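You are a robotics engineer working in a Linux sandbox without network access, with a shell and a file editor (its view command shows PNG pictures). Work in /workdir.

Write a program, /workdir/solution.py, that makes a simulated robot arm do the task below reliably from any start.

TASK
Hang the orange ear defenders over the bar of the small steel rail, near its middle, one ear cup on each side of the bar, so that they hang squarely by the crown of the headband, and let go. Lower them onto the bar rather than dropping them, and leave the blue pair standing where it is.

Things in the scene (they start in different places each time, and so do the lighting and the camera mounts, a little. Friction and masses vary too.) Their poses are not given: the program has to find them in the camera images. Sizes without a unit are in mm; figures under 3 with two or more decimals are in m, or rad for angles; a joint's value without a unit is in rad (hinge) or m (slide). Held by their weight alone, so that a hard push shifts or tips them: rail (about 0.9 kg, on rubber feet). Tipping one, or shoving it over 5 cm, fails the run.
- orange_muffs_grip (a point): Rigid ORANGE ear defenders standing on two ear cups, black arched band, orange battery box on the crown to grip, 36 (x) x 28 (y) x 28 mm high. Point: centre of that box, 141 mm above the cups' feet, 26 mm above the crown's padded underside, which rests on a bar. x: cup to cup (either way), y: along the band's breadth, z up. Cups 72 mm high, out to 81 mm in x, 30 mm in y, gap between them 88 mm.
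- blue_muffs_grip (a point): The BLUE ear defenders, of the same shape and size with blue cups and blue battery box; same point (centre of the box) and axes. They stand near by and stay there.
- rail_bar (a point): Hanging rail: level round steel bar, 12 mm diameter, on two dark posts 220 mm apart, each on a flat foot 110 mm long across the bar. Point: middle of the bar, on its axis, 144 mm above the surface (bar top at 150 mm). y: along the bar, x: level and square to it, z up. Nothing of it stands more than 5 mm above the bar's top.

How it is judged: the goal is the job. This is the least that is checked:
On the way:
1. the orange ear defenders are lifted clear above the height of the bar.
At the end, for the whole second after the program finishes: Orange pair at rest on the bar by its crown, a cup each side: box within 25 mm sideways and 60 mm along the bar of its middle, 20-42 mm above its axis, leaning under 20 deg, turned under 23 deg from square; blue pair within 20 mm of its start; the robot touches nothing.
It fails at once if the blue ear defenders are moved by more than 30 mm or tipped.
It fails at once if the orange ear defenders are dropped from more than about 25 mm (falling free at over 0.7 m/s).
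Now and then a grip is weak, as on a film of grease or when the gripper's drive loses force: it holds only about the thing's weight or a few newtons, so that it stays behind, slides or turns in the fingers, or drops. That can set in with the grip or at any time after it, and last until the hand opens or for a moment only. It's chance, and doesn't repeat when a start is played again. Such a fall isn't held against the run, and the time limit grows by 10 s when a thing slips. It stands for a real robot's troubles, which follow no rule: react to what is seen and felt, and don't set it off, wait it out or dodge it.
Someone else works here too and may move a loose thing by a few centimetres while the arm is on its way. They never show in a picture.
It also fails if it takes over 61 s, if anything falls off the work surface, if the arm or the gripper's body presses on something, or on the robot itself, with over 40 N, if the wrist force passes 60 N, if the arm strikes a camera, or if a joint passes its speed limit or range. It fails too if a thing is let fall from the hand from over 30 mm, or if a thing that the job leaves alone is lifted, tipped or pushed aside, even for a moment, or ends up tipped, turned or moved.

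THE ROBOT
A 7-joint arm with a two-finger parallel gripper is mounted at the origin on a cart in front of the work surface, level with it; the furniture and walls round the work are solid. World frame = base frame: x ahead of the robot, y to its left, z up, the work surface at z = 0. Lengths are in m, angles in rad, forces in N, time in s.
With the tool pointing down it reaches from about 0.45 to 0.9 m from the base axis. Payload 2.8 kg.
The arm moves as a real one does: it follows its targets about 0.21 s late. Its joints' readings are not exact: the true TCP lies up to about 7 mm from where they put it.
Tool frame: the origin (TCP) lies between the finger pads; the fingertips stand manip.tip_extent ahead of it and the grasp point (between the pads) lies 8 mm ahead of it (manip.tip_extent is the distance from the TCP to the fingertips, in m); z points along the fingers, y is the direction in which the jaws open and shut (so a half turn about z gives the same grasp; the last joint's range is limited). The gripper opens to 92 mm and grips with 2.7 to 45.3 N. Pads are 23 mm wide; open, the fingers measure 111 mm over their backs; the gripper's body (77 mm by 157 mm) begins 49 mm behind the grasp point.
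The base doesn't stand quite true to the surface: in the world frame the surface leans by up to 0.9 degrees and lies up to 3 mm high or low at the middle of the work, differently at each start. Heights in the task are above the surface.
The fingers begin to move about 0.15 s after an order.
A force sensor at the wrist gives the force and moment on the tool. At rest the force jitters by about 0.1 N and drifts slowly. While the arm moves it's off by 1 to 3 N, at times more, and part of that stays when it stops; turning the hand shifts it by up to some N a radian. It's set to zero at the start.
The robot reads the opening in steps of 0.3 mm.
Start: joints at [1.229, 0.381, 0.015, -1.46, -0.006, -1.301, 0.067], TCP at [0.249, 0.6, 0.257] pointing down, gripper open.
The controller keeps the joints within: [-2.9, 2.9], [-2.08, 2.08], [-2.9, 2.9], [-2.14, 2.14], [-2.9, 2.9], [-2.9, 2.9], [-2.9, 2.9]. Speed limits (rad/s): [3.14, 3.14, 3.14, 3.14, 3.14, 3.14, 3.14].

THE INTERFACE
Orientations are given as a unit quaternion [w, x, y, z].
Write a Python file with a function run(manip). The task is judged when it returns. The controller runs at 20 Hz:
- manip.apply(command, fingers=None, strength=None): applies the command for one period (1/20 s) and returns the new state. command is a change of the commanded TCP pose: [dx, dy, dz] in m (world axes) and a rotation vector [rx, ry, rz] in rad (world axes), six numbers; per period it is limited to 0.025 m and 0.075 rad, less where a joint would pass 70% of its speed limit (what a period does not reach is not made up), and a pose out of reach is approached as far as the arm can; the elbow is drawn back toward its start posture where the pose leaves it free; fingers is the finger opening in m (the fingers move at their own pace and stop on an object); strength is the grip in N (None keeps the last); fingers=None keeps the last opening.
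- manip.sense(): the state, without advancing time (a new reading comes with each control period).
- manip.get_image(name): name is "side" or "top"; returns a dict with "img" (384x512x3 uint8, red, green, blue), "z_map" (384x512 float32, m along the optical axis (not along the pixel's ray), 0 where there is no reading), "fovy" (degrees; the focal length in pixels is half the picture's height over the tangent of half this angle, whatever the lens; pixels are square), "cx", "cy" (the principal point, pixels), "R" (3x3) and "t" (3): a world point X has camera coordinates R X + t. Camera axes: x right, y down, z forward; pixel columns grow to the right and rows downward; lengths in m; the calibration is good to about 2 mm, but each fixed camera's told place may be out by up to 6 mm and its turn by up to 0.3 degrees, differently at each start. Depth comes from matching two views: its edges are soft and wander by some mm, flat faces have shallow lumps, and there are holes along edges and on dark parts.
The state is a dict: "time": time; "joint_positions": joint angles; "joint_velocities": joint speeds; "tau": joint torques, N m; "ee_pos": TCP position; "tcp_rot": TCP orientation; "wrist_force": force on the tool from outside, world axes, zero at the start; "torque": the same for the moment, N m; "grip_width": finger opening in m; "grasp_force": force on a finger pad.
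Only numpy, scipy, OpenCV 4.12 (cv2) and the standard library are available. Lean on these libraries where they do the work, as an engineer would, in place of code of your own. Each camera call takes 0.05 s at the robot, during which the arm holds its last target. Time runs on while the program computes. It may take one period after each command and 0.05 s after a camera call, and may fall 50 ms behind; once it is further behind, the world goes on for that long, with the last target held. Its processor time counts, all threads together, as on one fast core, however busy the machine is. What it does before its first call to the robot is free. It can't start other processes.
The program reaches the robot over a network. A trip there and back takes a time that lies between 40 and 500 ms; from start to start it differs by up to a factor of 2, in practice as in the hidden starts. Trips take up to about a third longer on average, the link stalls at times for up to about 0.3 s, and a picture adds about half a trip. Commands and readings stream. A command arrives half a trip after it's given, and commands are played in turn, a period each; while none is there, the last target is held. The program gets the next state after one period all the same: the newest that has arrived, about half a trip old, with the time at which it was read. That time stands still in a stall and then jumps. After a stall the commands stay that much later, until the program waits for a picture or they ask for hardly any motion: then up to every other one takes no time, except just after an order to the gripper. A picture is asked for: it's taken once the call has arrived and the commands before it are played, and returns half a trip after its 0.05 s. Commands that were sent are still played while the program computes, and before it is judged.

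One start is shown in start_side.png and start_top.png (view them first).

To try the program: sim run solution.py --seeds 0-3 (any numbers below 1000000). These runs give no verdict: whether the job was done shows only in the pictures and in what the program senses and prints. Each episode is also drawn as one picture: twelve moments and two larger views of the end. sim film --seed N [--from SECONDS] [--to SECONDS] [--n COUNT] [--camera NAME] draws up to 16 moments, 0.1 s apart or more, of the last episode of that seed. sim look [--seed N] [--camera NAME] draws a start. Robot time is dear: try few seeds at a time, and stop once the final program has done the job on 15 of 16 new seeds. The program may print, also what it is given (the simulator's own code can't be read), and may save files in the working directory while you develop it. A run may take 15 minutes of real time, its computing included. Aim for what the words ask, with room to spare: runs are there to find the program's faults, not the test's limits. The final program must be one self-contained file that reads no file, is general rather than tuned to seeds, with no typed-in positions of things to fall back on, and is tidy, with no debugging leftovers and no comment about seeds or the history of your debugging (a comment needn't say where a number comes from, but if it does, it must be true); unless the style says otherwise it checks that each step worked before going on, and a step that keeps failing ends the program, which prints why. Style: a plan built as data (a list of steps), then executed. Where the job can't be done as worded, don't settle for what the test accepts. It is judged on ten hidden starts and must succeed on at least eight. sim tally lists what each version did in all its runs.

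View /workdir/start_side.png

View /workdir/start_top.png

```bash
cd /workdir; ls -la; sim --help; sim run --help; sim look --help; sim film --help; nproc; python3 -V
```

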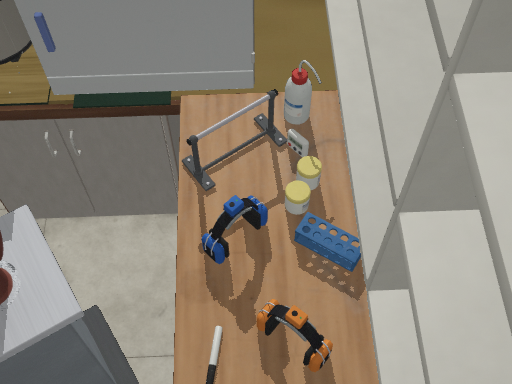

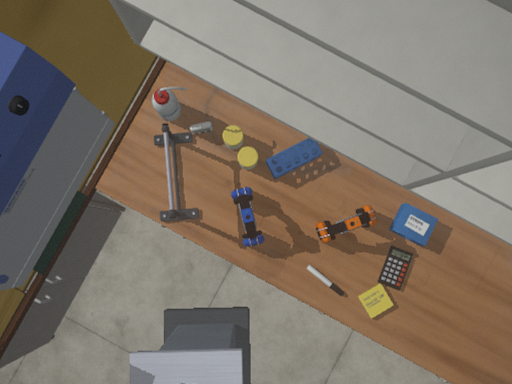

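```text
total 520
drwxr-xr-x  3 agent agent   4096 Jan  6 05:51 .
drwxr-xr-x 23 root  root    4096 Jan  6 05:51 ..
drwxr-xr-x  2 agent agent   4096 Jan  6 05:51 pics
-rw-r--r--  1 agent agent 232608 Jan  1  1970 start_side.png
-rw-r--r--  1 agent agent 286361 Jan  1  1970 start_top.png
usage: sim [-h] {run,look,film,tally} ...

positional arguments:
  {run,look,film,tally}

options:
  -h, --help            show this help message and exit
usage: sim run [-h] [--seeds SEEDS] [--film] program

positional arguments:
  program

options:
  -h, --help     show this help message and exit
  --seeds SEEDS
  --film
usage: sim look [-h] [--seed SEED] [--camera CAMERA]

options:
  -h, --help       show this help message and exit
  --seed SEED
  --camera CAMERA
usage: sim film [-h] [--seed SEED] [--from START] [--to STOP] [--n N]
                [--camera CAMERA]

options:
  -h, --help       show this help message and exit
  --seed SEED
  --from START
  --to STOP
  --n N
  --camera CAMERA
4
Python 3.13.15
```

```bash
cd /workdir; for s in 1 2 3; do sim look --seed $s; done; ls pics; sim tally; python3 -c "import numpy,scipy,cv2;print(numpy.__version__,scipy.__version__,cv2.__version__)"; python3 -c "import matplotlib"
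```

```text
picture: /workdir/pics/look_1.png
picture: /workdir/pics/look_2.png
picture: /workdir/pics/look_3.png
look_1.png
look_2.png
look_3.png
no runs yet
2.3.5 1.16.1 4.12.0
Traceback (most recent call last):
  File "<string>", line 1, in <module>
    import matplotlib
ModuleNotFoundError: No module named 'matplotlib'
```

View /workdir/pics/look_1.png

View /workdir/pics/look_2.png

View /workdir/pics/look_3.png

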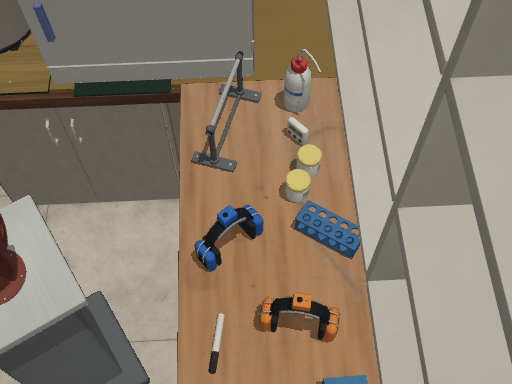

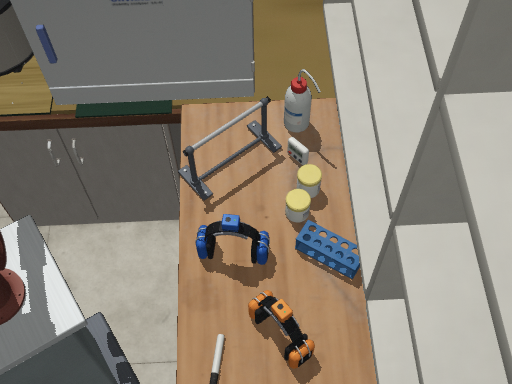

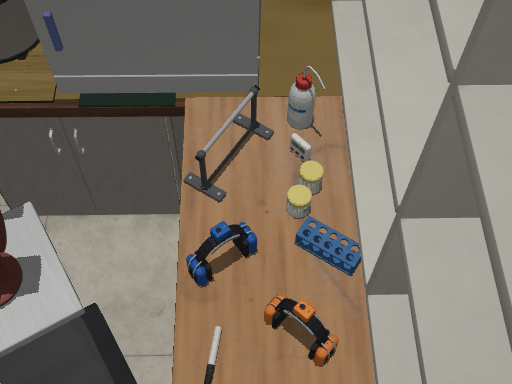

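```bash
cd /workdir; mkdir -p data dev; cat > dev/cap.py <<'E'
import numpy as np, pickle, time, os
def run(manip):
    s=manip.sense(); print({k:(np.round(v,4) if not isinstance(v,dict) else v) for k,v in s.items()}); print(manip.tip_extent, [a for a in dir(manip) if not a.startswith('_')])
    out={'s':s,'im':[]}
    for i in range(2):
        for n in ('top','side'):
            im=manip.get_image(n); out['im'].append((n,im)); print(n,manip.sense()['time'])
    for n,im in out['im'][:2]: print(n,{k:v for k,v in im.items() if k not in('img','z_map')}, -im['R'].T@im['t'])
    k=len(os.listdir('/workdir/data'))
    pickle.dump(out,open('/workdir/data/c%02d.pkl'%k,'wb'))
E
sim run dev/cap.py --seeds 0-5; ls data pics
```

```text
seed 0: ran (2.73 s)
  peaks (forces smoothed over 0.04 s; joint_speed as a share of its limit): {'wrist_N': 0.03, 'joint_speed': 0.0}
  printed:
    {'time': np.float64(0.0), 'joint_positions': array([ 1.2312,  0.3809,  0.0178, -1.46  , -0.0031, -1.2983,  0.0685]), 'joint_velocities': array([-0.0026, -0.0011, -0.002 ,  0.    ,  0.0004,  0.003 ,  0.0002]), 'tau': array([ -0.1161, -25.3056,  -1.0392,  11.9507,  -0.5646,  -0.0712,
             0.064 ]), 'ee_pos': array([0.2459, 0.6025, 0.2572]), 'tcp_rot': array([-2.200e-03,  8.309e-01,  5.564e-01, -1.000e-04]), 'wrist_force': array([0., 0., 0.]), 'torque': array([-0.0024, -0.0015, -0.0036]), 'grasp_force': np.float64(0.0), 'grip_width': np.float64(0.0917)}
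    0.019 ['PlanningError', 'apply', 'get_image', 'sense', 'tip_extent']
    top 0.2583
    side 0.6083
    top 0.9667
    side 1.325
    top {'fovy': 39.830651064324364, 'cx': 249.1741360165827, 'cy': 200.05503625185287, 'R': array([[ 0.00268074, -0.99997383, -0.0067194 ],
           [-0.99740792, -0.00219058, -0.07192107],
           [ 0.07190447,  0.00689478, -0.99738769]]), 't': array([-0.17734994,  0.59566486,  1.45556741])} [ 0.48993448 -0.18607627  1.49341419]
    side {'fovy': 33.769384052063835, 'cx': 256.445037981603, 'cy': 189.48659201024222, 'R': array([[ 0.82663541, -0.56239869, -0.01953463],
           [-0.48895274, -0.7006318 , -0.51965402],
           [ 0.27856616,  0.43911593, -0.85415344]]), 't': array([-0.57795944,  0.22655875,  1.39782602])} [ 0.19915124 -0.78011704  1.30039984]
seed 1: ran (2.93 s)
  peaks (forces smoothed over 0.04 s; joint_speed as a share of its limit): {'wrist_N': 0.25, 'joint_speed': 0.0}
  printed:
    {'time': np.float64(0.0), 'joint_positions': array([ 1.2314,  0.3809,  0.0178, -1.46  , -0.0058, -1.2982,  0.0687]), 'joint_velocities': array([-0.0021, -0.0003,  0.001 ,  0.0021, -0.0001,  0.0016,  0.0009]), 'tau': array([-4.26300e-01, -2.49121e+01, -1.04000e+00,  1.20951e+01,
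           -7.75200e-01,  5.40000e-03,  6.98000e-02]), 'ee_pos': array([0.2465, 0.6023, 0.2573]), 'tcp_rot': array([-1.100e-03,  8.307e-01,  5.567e-01,  7.000e-04]), 'wrist_force': array([0., 0., 0.]), 'torque': array([ 0.0035, -0.0081,  0.0024]), 'grasp_force': np.float64(0.0), 'grip_width': np.float64(0.0917)}
    0.019 ['PlanningError', 'apply', 'get_image', 'sense', 'tip_extent']
    top 0.2917
    side 0.6917
    top 1.1
    side 1.4667
    top {'fovy': 39.830651064324364, 'cx': 249.1741360165827, 'cy': 200.05503625185287, 'R': array([[-0.01922125, -0.9997926 ,  0.00672993],
           [-0.99919597,  0.01897204, -0.03531949],
           [ 0.03518448, -0.0074034 , -0.99935341]]), 't': array([-0.18328636,  0.56336901,  1.4667523 ])} [ 0.50778613 -0.18307765  1.48693533]
    side {'fovy': 33.769384052063835, 'cx': 256.445037981603, 'cy': 189.48659201024222, 'R': array([[ 0.83890464, -0.54405559, -0.01557328],
           [-0.48279561, -0.73062516, -0.48279941],
           [ 0.25129149,  0.41254138, -0.87559249]]), 't': array([-0.58986119,  0.19716342,  1.42117111])} [ 0.23289872 -0.76315661  1.33037105]
seed 2: ran (2.98 s)
  peaks (forces smoothed over 0.04 s; joint_speed as a share of its limit): {'wrist_N': 0.01, 'joint_speed': 0.0}
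  printed:
    {'time': np.float64(0.0), 'joint_positions': array([ 1.2281,  0.3809,  0.0177, -1.46  , -0.0031, -1.2981,  0.0683]), 'joint_velocities': array([ 0.001 ,  0.0003,  0.0011, -0.001 ,  0.0007,  0.0007,  0.0002]), 'tau': array([-6.67000e-02, -2.53720e+01, -1.08330e+00,  1.19354e+01,
           -5.41400e-01, -8.54000e-02, -4.20000e-03]), 'ee_pos': array([0.2478, 0.6018, 0.2572]), 'tcp_rot': array([-2.200e-03,  8.317e-01,  5.552e-01, -1.000e-04]), 'wrist_force': array([0., 0., 0.]), 'torque': array([ 0.0009,  0.0047, -0.0025]), 'grasp_force': np.float64(0.0), 'grip_width': np.float64(0.0917)}
    0.019 ['PlanningError', 'apply', 'get_image', 'sense', 'tip_extent']
    top 0.2833
    side 0.6833
    top 1.1167
    side 1.5583
    top {'fovy': 39.830651064324364, 'cx': 249.1741360165827, 'cy': 200.05503625185287, 'R': array([[-0.02937664, -0.99945021, -0.01537174],
           [-0.99695995,  0.03040678, -0.07173757],
           [ 0.07216553,  0.0132176 , -0.99730508]]), 't': array([-0.17034428,  0.58509034,  1.47869197])} [ 0.47159691 -0.2075861   1.51406149]
    side {'fovy': 33.769384052063835, 'cx': 256.445037981603, 'cy': 189.48659201024222, 'R': array([[ 0.84269107, -0.53823364, -0.01327822],
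           [-0.46093906, -0.70849054, -0.53439344],
           [ 0.27822103,  0.45644903, -0.84513156]]), 't': array([-0.58770848,  0.24747286,  1.4065427 ])} [ 0.21799684 -0.78300734  1.31315777]
seed 3: ran (2.92 s)
  peaks (forces smoothed over 0.04 s; joint_speed as a share of its limit): {'wrist_N': 0.02, 'joint_speed': 0.0}
  printed:
    {'time': np.float64(0.0), 'joint_positions': array([ 1.2276,  0.3809,  0.0176, -1.46  , -0.003 , -1.2982,  0.0677]), 'joint_velocities': array([ 0.0001,  0.0007, -0.0001, -0.0007, -0.    , -0.0012, -0.0001]), 'tau': array([  0.2889, -25.2986,  -0.8541,  11.8795,  -0.5168,  -0.0337,
             0.0851]), 'ee_pos': array([0.2482, 0.6016, 0.2572]), 'tcp_rot': array([-2.200e-03,  8.318e-01,  5.551e-01, -1.000e-04]), 'wrist_force': array([0., 0., 0.]), 'torque': array([-0.0024, -0.0033, -0.005 ]), 'grasp_force': np.float64(0.0), 'grip_width': np.float64(0.0917)}
    0.019 ['PlanningError', 'apply', 'get_image', 'sense', 'tip_extent']
    top 0.2833
    side 0.675
    top 1.0667
    side 1.4917
    top {'fovy': 39.830651064324364, 'cx': 249.1741360165827, 'cy': 200.05503625185287, 'R': array([[-0.01243013, -0.99989315, -0.00769256],
           [-0.99745089,  0.01293963, -0.07017325],
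           [ 0.0702653 ,  0.00680069, -0.99750516]]), 't': array([-0.18133315,  0.57545579,  1.47081694])} [ 0.46838751 -0.19876253  1.50613418]
    side {'fovy': 33.769384052063835, 'cx': 256.445037981603, 'cy': 189.48659201024222, 'R': array([[ 0.85313531, -0.52093453,  0.02805984],
           [-0.42944955, -0.7318137 , -0.52917085],
           [ 0.29619794,  0.43940405, -0.84805121]]), 't': array([-0.59427327,  0.19944242,  1.3968964 ])} [ 0.17888814 -0.77742471  1.30685401]
seed 4: ran (2.71 s)
  peaks (forces smoothed over 0.04 s; joint_speed as a share of its limit): {'wrist_N': 0.12, 'joint_speed': 0.0}
  printed:
    {'time': np.float64(0.0), 'joint_positions': array([ 1.2313,  0.3809,  0.0178, -1.46  , -0.0058, -1.2983,  0.0685]), 'joint_velocities': array([ 0.0011, -0.0014,  0.0015,  0.0004,  0.007 ,  0.0003,  0.0018]), 'tau': array([-3.38500e-01, -2.50122e+01, -1.09850e+00,  1.20390e+01,
           -8.69600e-01,  7.73000e-02, -2.07000e-02]), 'ee_pos': array([0.2466, 0.6023, 0.2573]), 'tcp_rot': array([-1.200e-03,  8.307e-01,  5.567e-01,  7.000e-04]), 'wrist_force': array([0., 0., 0.]), 'torque': array([ 0.0093, -0.0067,  0.01  ]), 'grasp_force': np.float64(0.0), 'grip_width': np.float64(0.0917)}
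    0.019 ['PlanningError', 'apply', 'get_image', 'sense', 'tip_extent']
    top 0.2417
    side 0.6
    top 0.9417
    side 1.3083
    top {'fovy': 39.830651064324364, 'cx': 249.1741360165827, 'cy': 200.05503625185287, 'R': array([[-0.0328401 , -0.99941901,  0.00912025],
           [-0.9973146 ,  0.03217056, -0.06579246],
           [ 0.06546084, -0.01125639, -0.99779165]]), 't': array([-0.17904412,  0.60688646,  1.44800258])} [ 0.50458944 -0.1821647   1.48636636]
    side {'fovy': 33.769384052063835, 'cx': 256.445037981603, 'cy': 189.48659201024222, 'R': array([[ 0.83683632, -0.54744398,  0.00317329],
           [-0.4720993 , -0.72457311, -0.50211159],
           [ 0.27717725,  0.41868711, -0.86479702]]), 't': array([-0.60170441,  0.22201591,  1.41137661])} [ 0.21714018 -0.75945789  1.33394042]
seed 5: ran (2.96 s)
  peaks (forces smoothed over 0.04 s; joint_speed as a share of its limit): {'wrist_N': 0.04, 'joint_speed': 0.0}
  printed:
    {'time': np.float64(0.0), 'joint_positions': array([ 1.2313,  0.3809,  0.0177, -1.46  , -0.003 , -1.2982,  0.0684]), 'joint_velocities': array([ 0.0002, -0.002 ,  0.0011, -0.0003,  0.0009, -0.0021, -0.0011]), 'tau': array([ -0.0848, -25.4831,  -1.1366,  11.8305,  -0.5871,  -0.1105,
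             0.0923]), 'ee_pos': array([0.2459, 0.6025, 0.2572]), 'tcp_rot': array([-2.200e-03,  8.309e-01,  5.564e-01, -1.000e-04]), 'wrist_force': array([0., 0., 0.]), 'torque': array([-0.0008,  0.0021,  0.0034]), 'grasp_force': np.float64(0.0), 'grip_width': np.float64(0.0917)}
    0.019 ['PlanningError', 'apply', 'get_image', 'sense', 'tip_extent']
    top 0.275
    side 0.7083
    top 1.1
    side 1.5333
    top {'fovy': 39.830651064324364, 'cx': 249.1741360165827, 'cy': 200.05503625185287, 'R': array([[-0.01986125, -0.99974722, -0.01053694],
           [-0.9965966 ,  0.0206398 , -0.07980742],
           [ 0.08000473,  0.008916  , -0.99675461]]), 't': array([-0.18015604,  0.58966461,  1.47147121])} [ 0.46635497 -0.2054007   1.51185703]
    side {'fovy': 33.769384052063835, 'cx': 256.445037981603, 'cy': 189.48659201024222, 'R': array([[ 0.86167622, -0.50713088, -0.01823094],
           [-0.43894323, -0.72682697, -0.52825316],
           [ 0.25464275,  0.46318553, -0.84889118]]), 't': array([-0.57374623,  0.2132241 ,  1.41478141])} [ 0.22771293 -0.79129368  1.30317183]
6 run
data:
c00.pkl
c01.pkl
c02.pkl
c03.pkl
c04.pkl
c05.pkl

pics:
look_1.png
look_2.png
look_3.png
```

```bash
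cd /workdir; cat > dev/viz.py <<'E'
import numpy as np, pickle, cv2
def cloud(im):
    z=im['z_map']; h,w=z.shape; f=h/2/np.tan(np.radians(im['fovy'])/2)
    v,u=np.mgrid[:h,:w]
    P=np.stack([(u-im['cx'])/f*z,(v-im['cy'])/f*z,z],-1)
    return (P-im['t'])@im['R'], z>0
def hmap(im):
    P,ok=cloud(im)
    c=cv2.applyColorMap(np.clip((P[...,2]+.02)/.22*255,0,255).astype(np.uint8),cv2.COLORMAP_TURBO); c[~ok]=0
    return c
if __name__=='__main__':
    d=pickle.load(open('data/c00.pkl','rb'))
    rows=[]
    for n,im in d['im'][:2]:
        sl=(slice(70,290),slice(130,400)) if n=='top' else (slice(60,384),slice(150,420))
        rows.append(cv2.resize(np.hstack([im['img'][...,::-1][sl],hmap(im)[sl]]),None,fx=3,fy=3,interpolation=cv2.INTER_NEAREST))
    cv2.imwrite('pics/v.png',np.vstack(rows))
    # ortho
    out=np.zeros((900,1400,3),np.uint8); o2=out.copy()
    for n,im in d['im'][:2]:
        P,ok=cloud(im); ok&=P[...,2]>-.1
        p=P[ok]; c=im['img'][ok][:,::-1]; o=np.argsort(p[:,2]);p=p[o];c=c[o]
        cc=cv2.applyColorMap(np.clip((p[:,2]+.02)/.8*255,0,255).astype(np.uint8),cv2.COLORMAP_TURBO)[:,0]
        u=((0.5-p[:,1])*1000).astype(int); v=((1.1-p[:,0])*1000).astype(int)
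        k=(u>=0)&(u<1398)&(v>=0)&(v<898)
        for a in range(3):
          for b in range(3): out[v[k]+a,u[k]+b]=c[k]; o2[v[k]+a,u[k]+b]=cc[k]
    for o in out,o2:
      for x in np.arange(.2,1.11,.1): cv2.putText(o,'%.1f'%x,(0,int((1.1-x)*1000)),0,.5,(255,255,255))
      for y in np.arange(-.8,.51,.1): cv2.putText(o,'%.1f'%y,(int((.5-y)*1000),15),0,.5,(255,255,255))
    cv2.imwrite('pics/o.png',np.vstack([out,o2]))
E
python3 dev/viz.py
```

View /workdir/pics/v.png

View /workdir/pics/o.png

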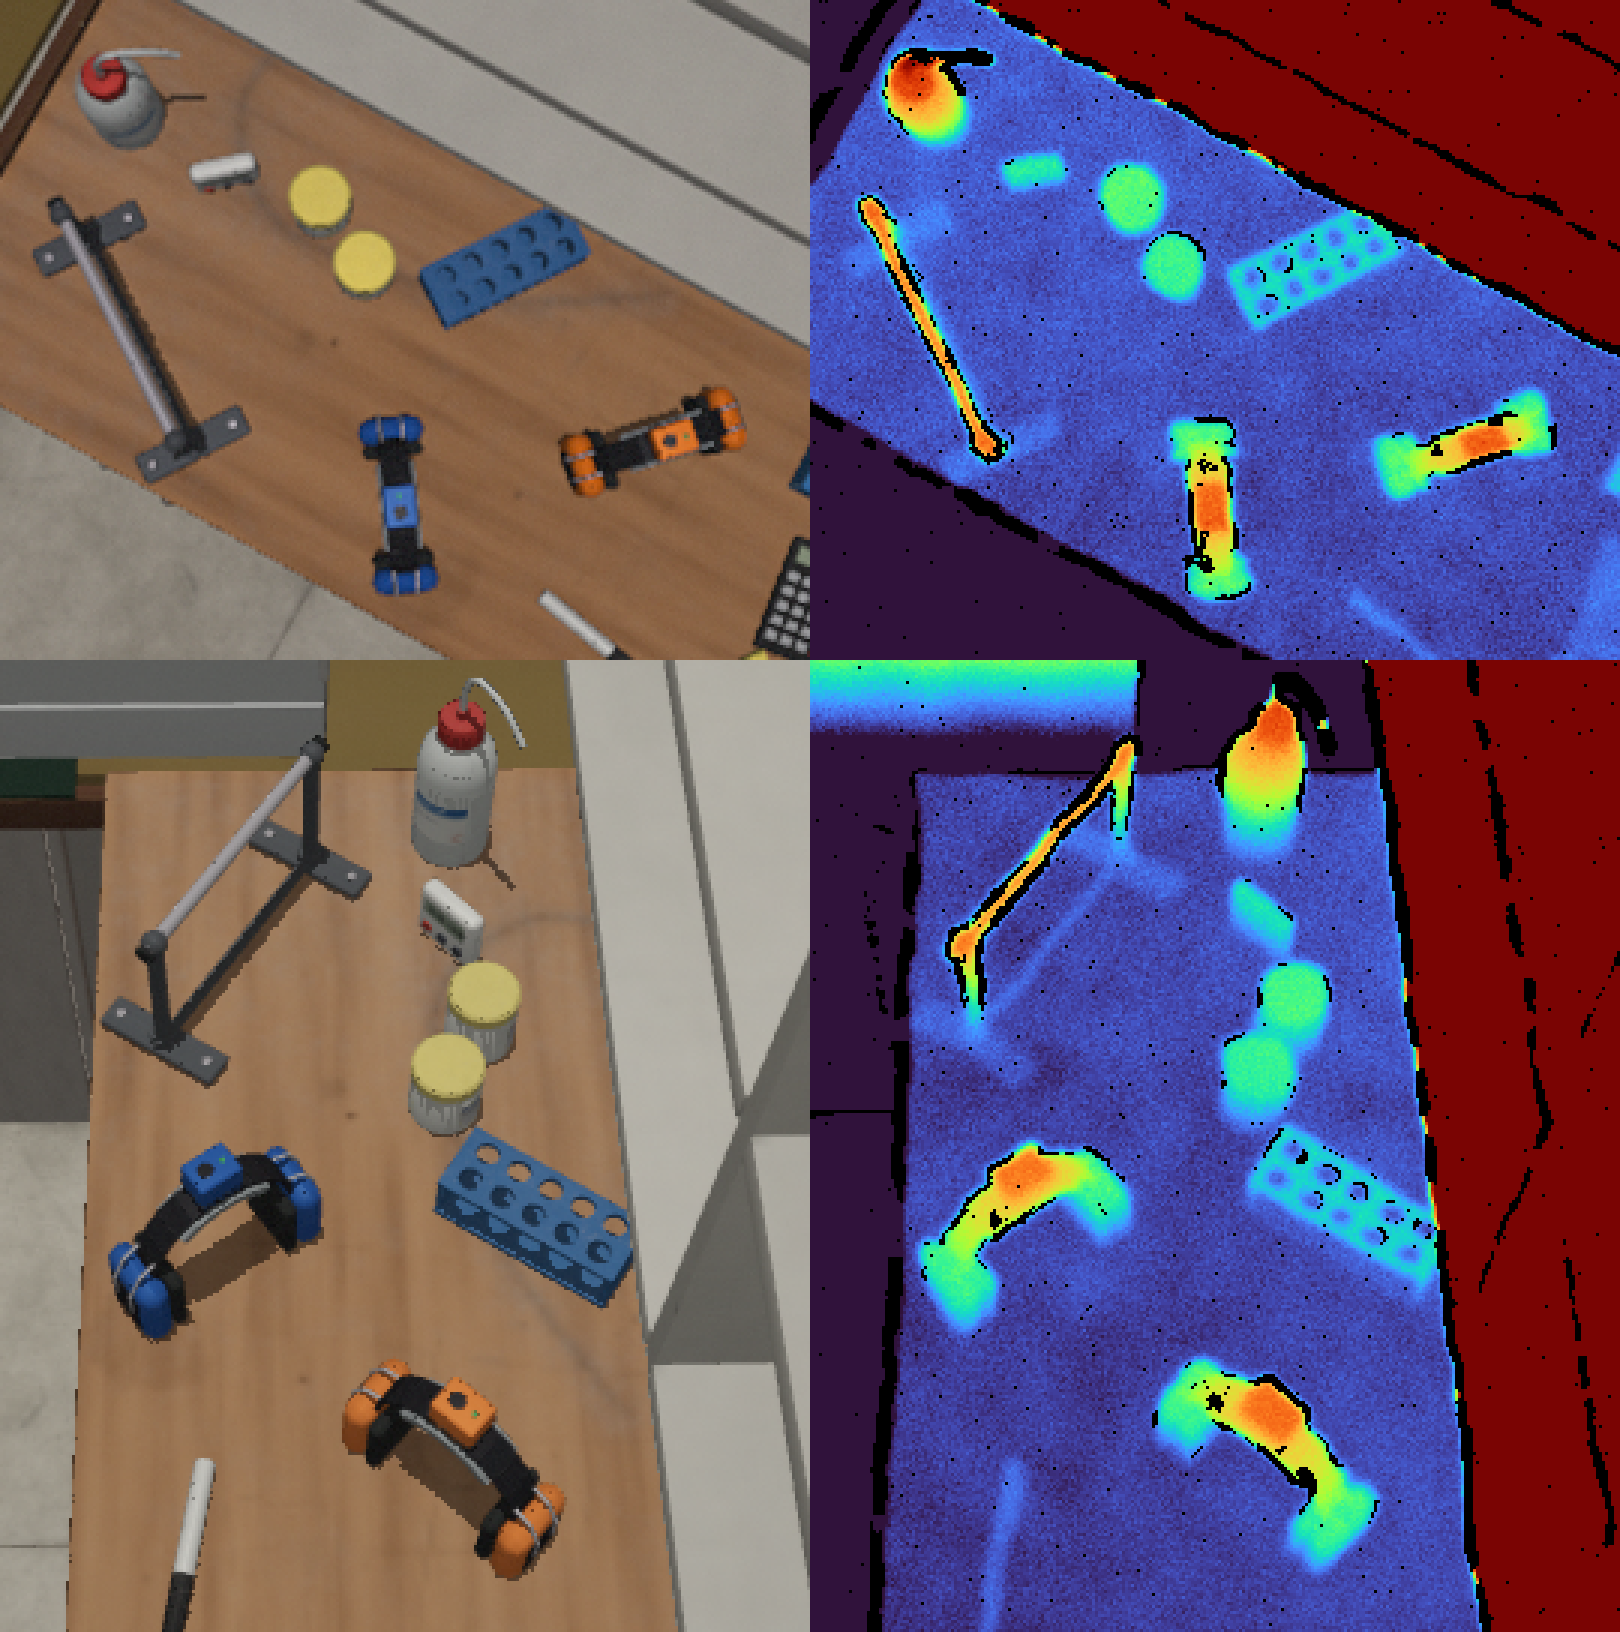

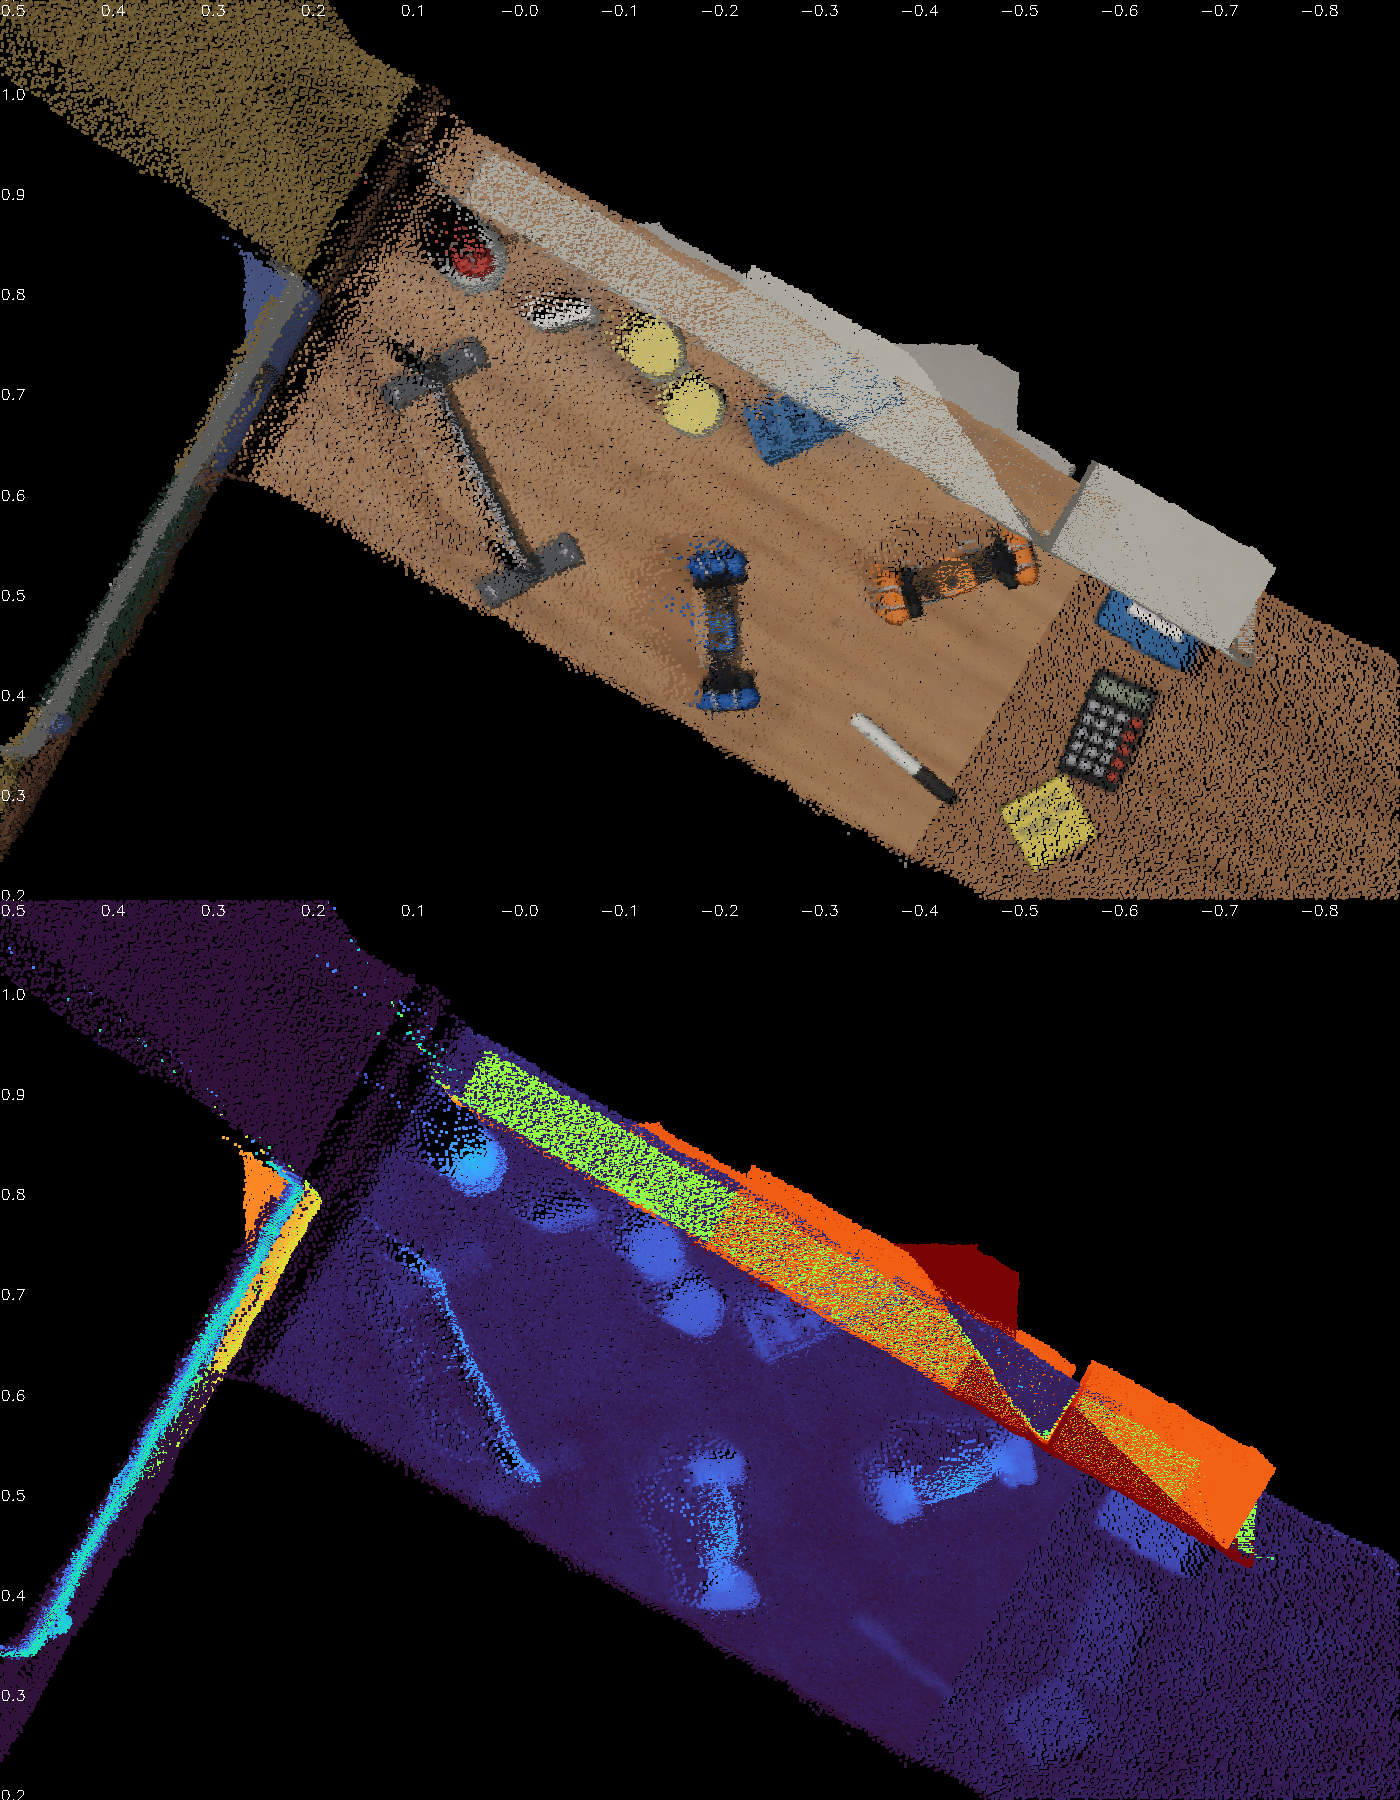

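```bash
cd /workdir; cat > dev/viz2.py <<'E'
import numpy as np, pickle, cv2
from viz import cloud
d=pickle.load(open('data/c00.pkl','rb'))
S=600
out=np.zeros((int(1.8*S),int(2.2*S),3),np.uint8); o2=out.copy()
ps=[];cs=[]
for k in range(6):
  d=pickle.load(open('data/c%02d.pkl'%k,'rb'))
  for n,im in d['im'][:2]:
    P,ok=cloud(im); ps.append(P[ok]); cs.append(im['img'][ok][:,::-1])
p=np.vstack(ps);c=np.vstack(cs);o=np.argsort(p[:,2]);p=p[o];c=c[o]
cc=cv2.applyColorMap(np.clip((p[:,2]+.2)/1.0*255,0,255).astype(np.uint8),cv2.COLORMAP_TURBO)[:,0]
u=((1.2-p[:,1])*S).astype(int); v=((1.4-p[:,0])*S).astype(int)
k=(u>=0)&(u<out.shape[1])&(v>=0)&(v<out.shape[0])
out[v[k],u[k]]=c[k]; o2[v[k],u[k]]=cc[k]
for o in out,o2:
  for x in np.arange(-.3,1.41,.1): cv2.putText(o,'%.1f'%x,(0,int((1.4-x)*S)),0,.5,(255,255,255))
  for y in np.arange(-.9,1.21,.1): cv2.putText(o,'%.1f'%y,(int((1.2-y)*S),15),0,.5,(255,255,255))
  cv2.circle(o,(int(1.2*S),int(1.4*S)),10,(0,0,255),2); cv2.circle(o,(int(.6*S),int((1.4-.249)*S)),int(.08*S),(0,0,255),2)
cv2.imwrite('pics/o.png',np.vstack([out,o2]))
# sections
a=np.array([.862,-.507]);b=np.array([.507,.862])
s=p[:,:2]@a; t=p[:,:2]@b
im=np.zeros((900,1500,3),np.uint8)
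k=(t<.45)&(t>-.3)&(p[:,2]>-.1)&(p[:,2]<.79)&(s>.2)&(s<.94); im[((.8-p[k,2])*1000).astype(int),((s[k]-.2)*1000).astype(int)]=c[k]
k=(t>.2)&(t<.94)&(p[:,2]>-.1)&(p[:,2]<.79)&(s<.7); im[((.8-p[k,2])*1000).astype(int),((t[k]-.2)*1000+750).astype(int)]=c[k]
for z in np.arange(0,.8,.1): cv2.putText(im,'%.1f'%z,(0,int((.8-z)*1000)),0,.5,(255,255,255))
for z in np.arange(.2,.95,.1): 
  for o in 0,750: cv2.putText(im,'%.1f'%z,(o+int((z-.2)*1000),890),0,.5,(255,255,255))
cv2.imwrite('pics/s.png',im)
E
cd /workdir; PYTHONPATH=dev python3 dev/viz2.py
```

View /workdir/pics/o.png

View /workdir/pics/s.png

```bash
cd /workdir; sim film --seed 0 --n 2; sim look --seed 0 --camera foo; ls pics
```

```text
Traceback (most recent call last):
  File "/workdir/dev/viz2.py", line 1, in <module>
    import numpy as np, pickle, cv2
ModuleNotFoundError: No module named 'cv2'
```

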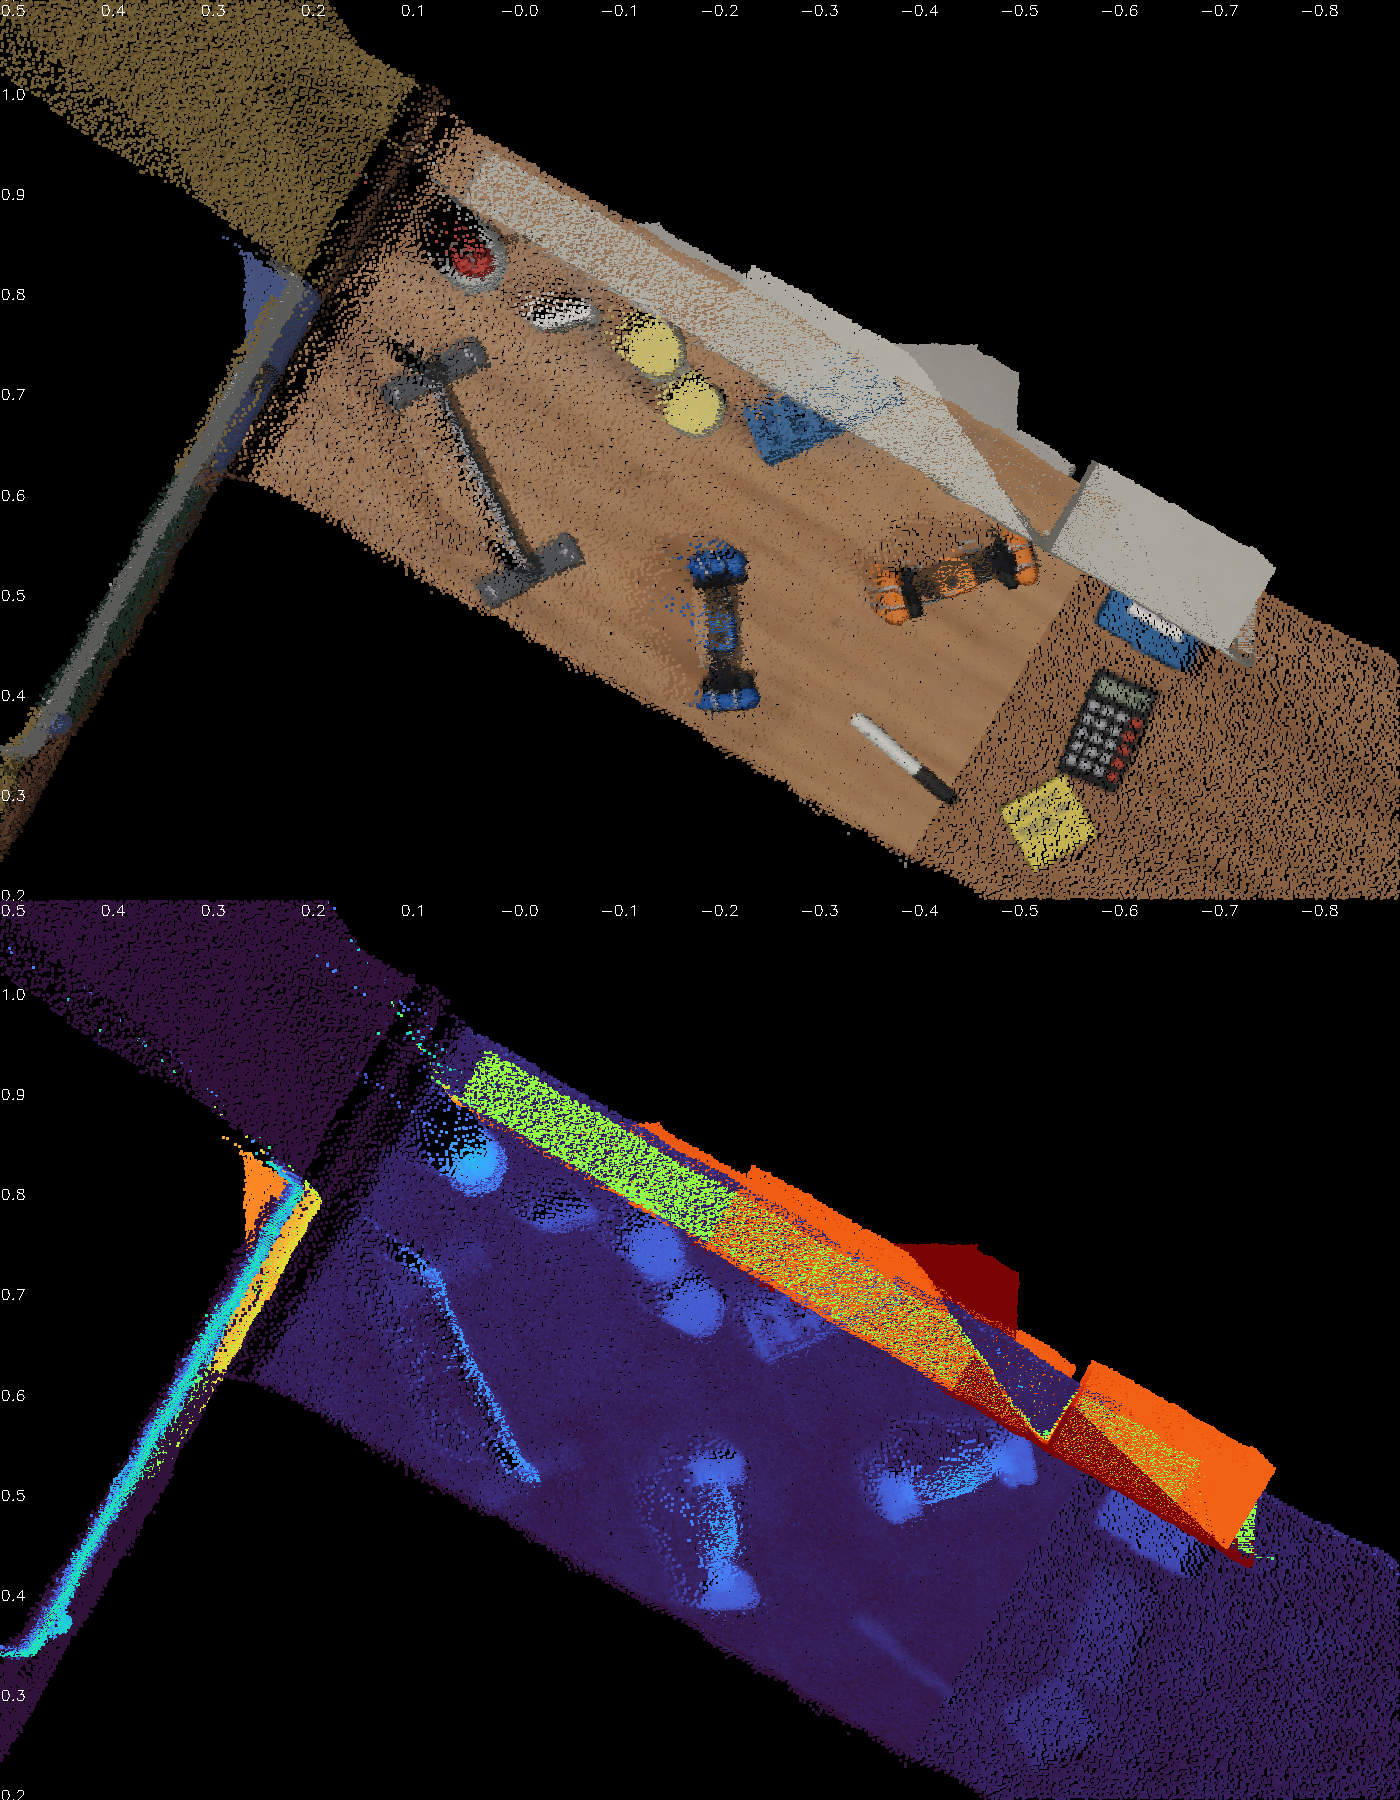

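```text
The path /workdir/pics/s.png does not exist. Please provide a valid path.
```

```text
picture: /workdir/pics/part_0_0.png
look_1.png
look_2.png
look_3.png
o.png
part_0_0.png
v.png
refused: cameras: side, top
```

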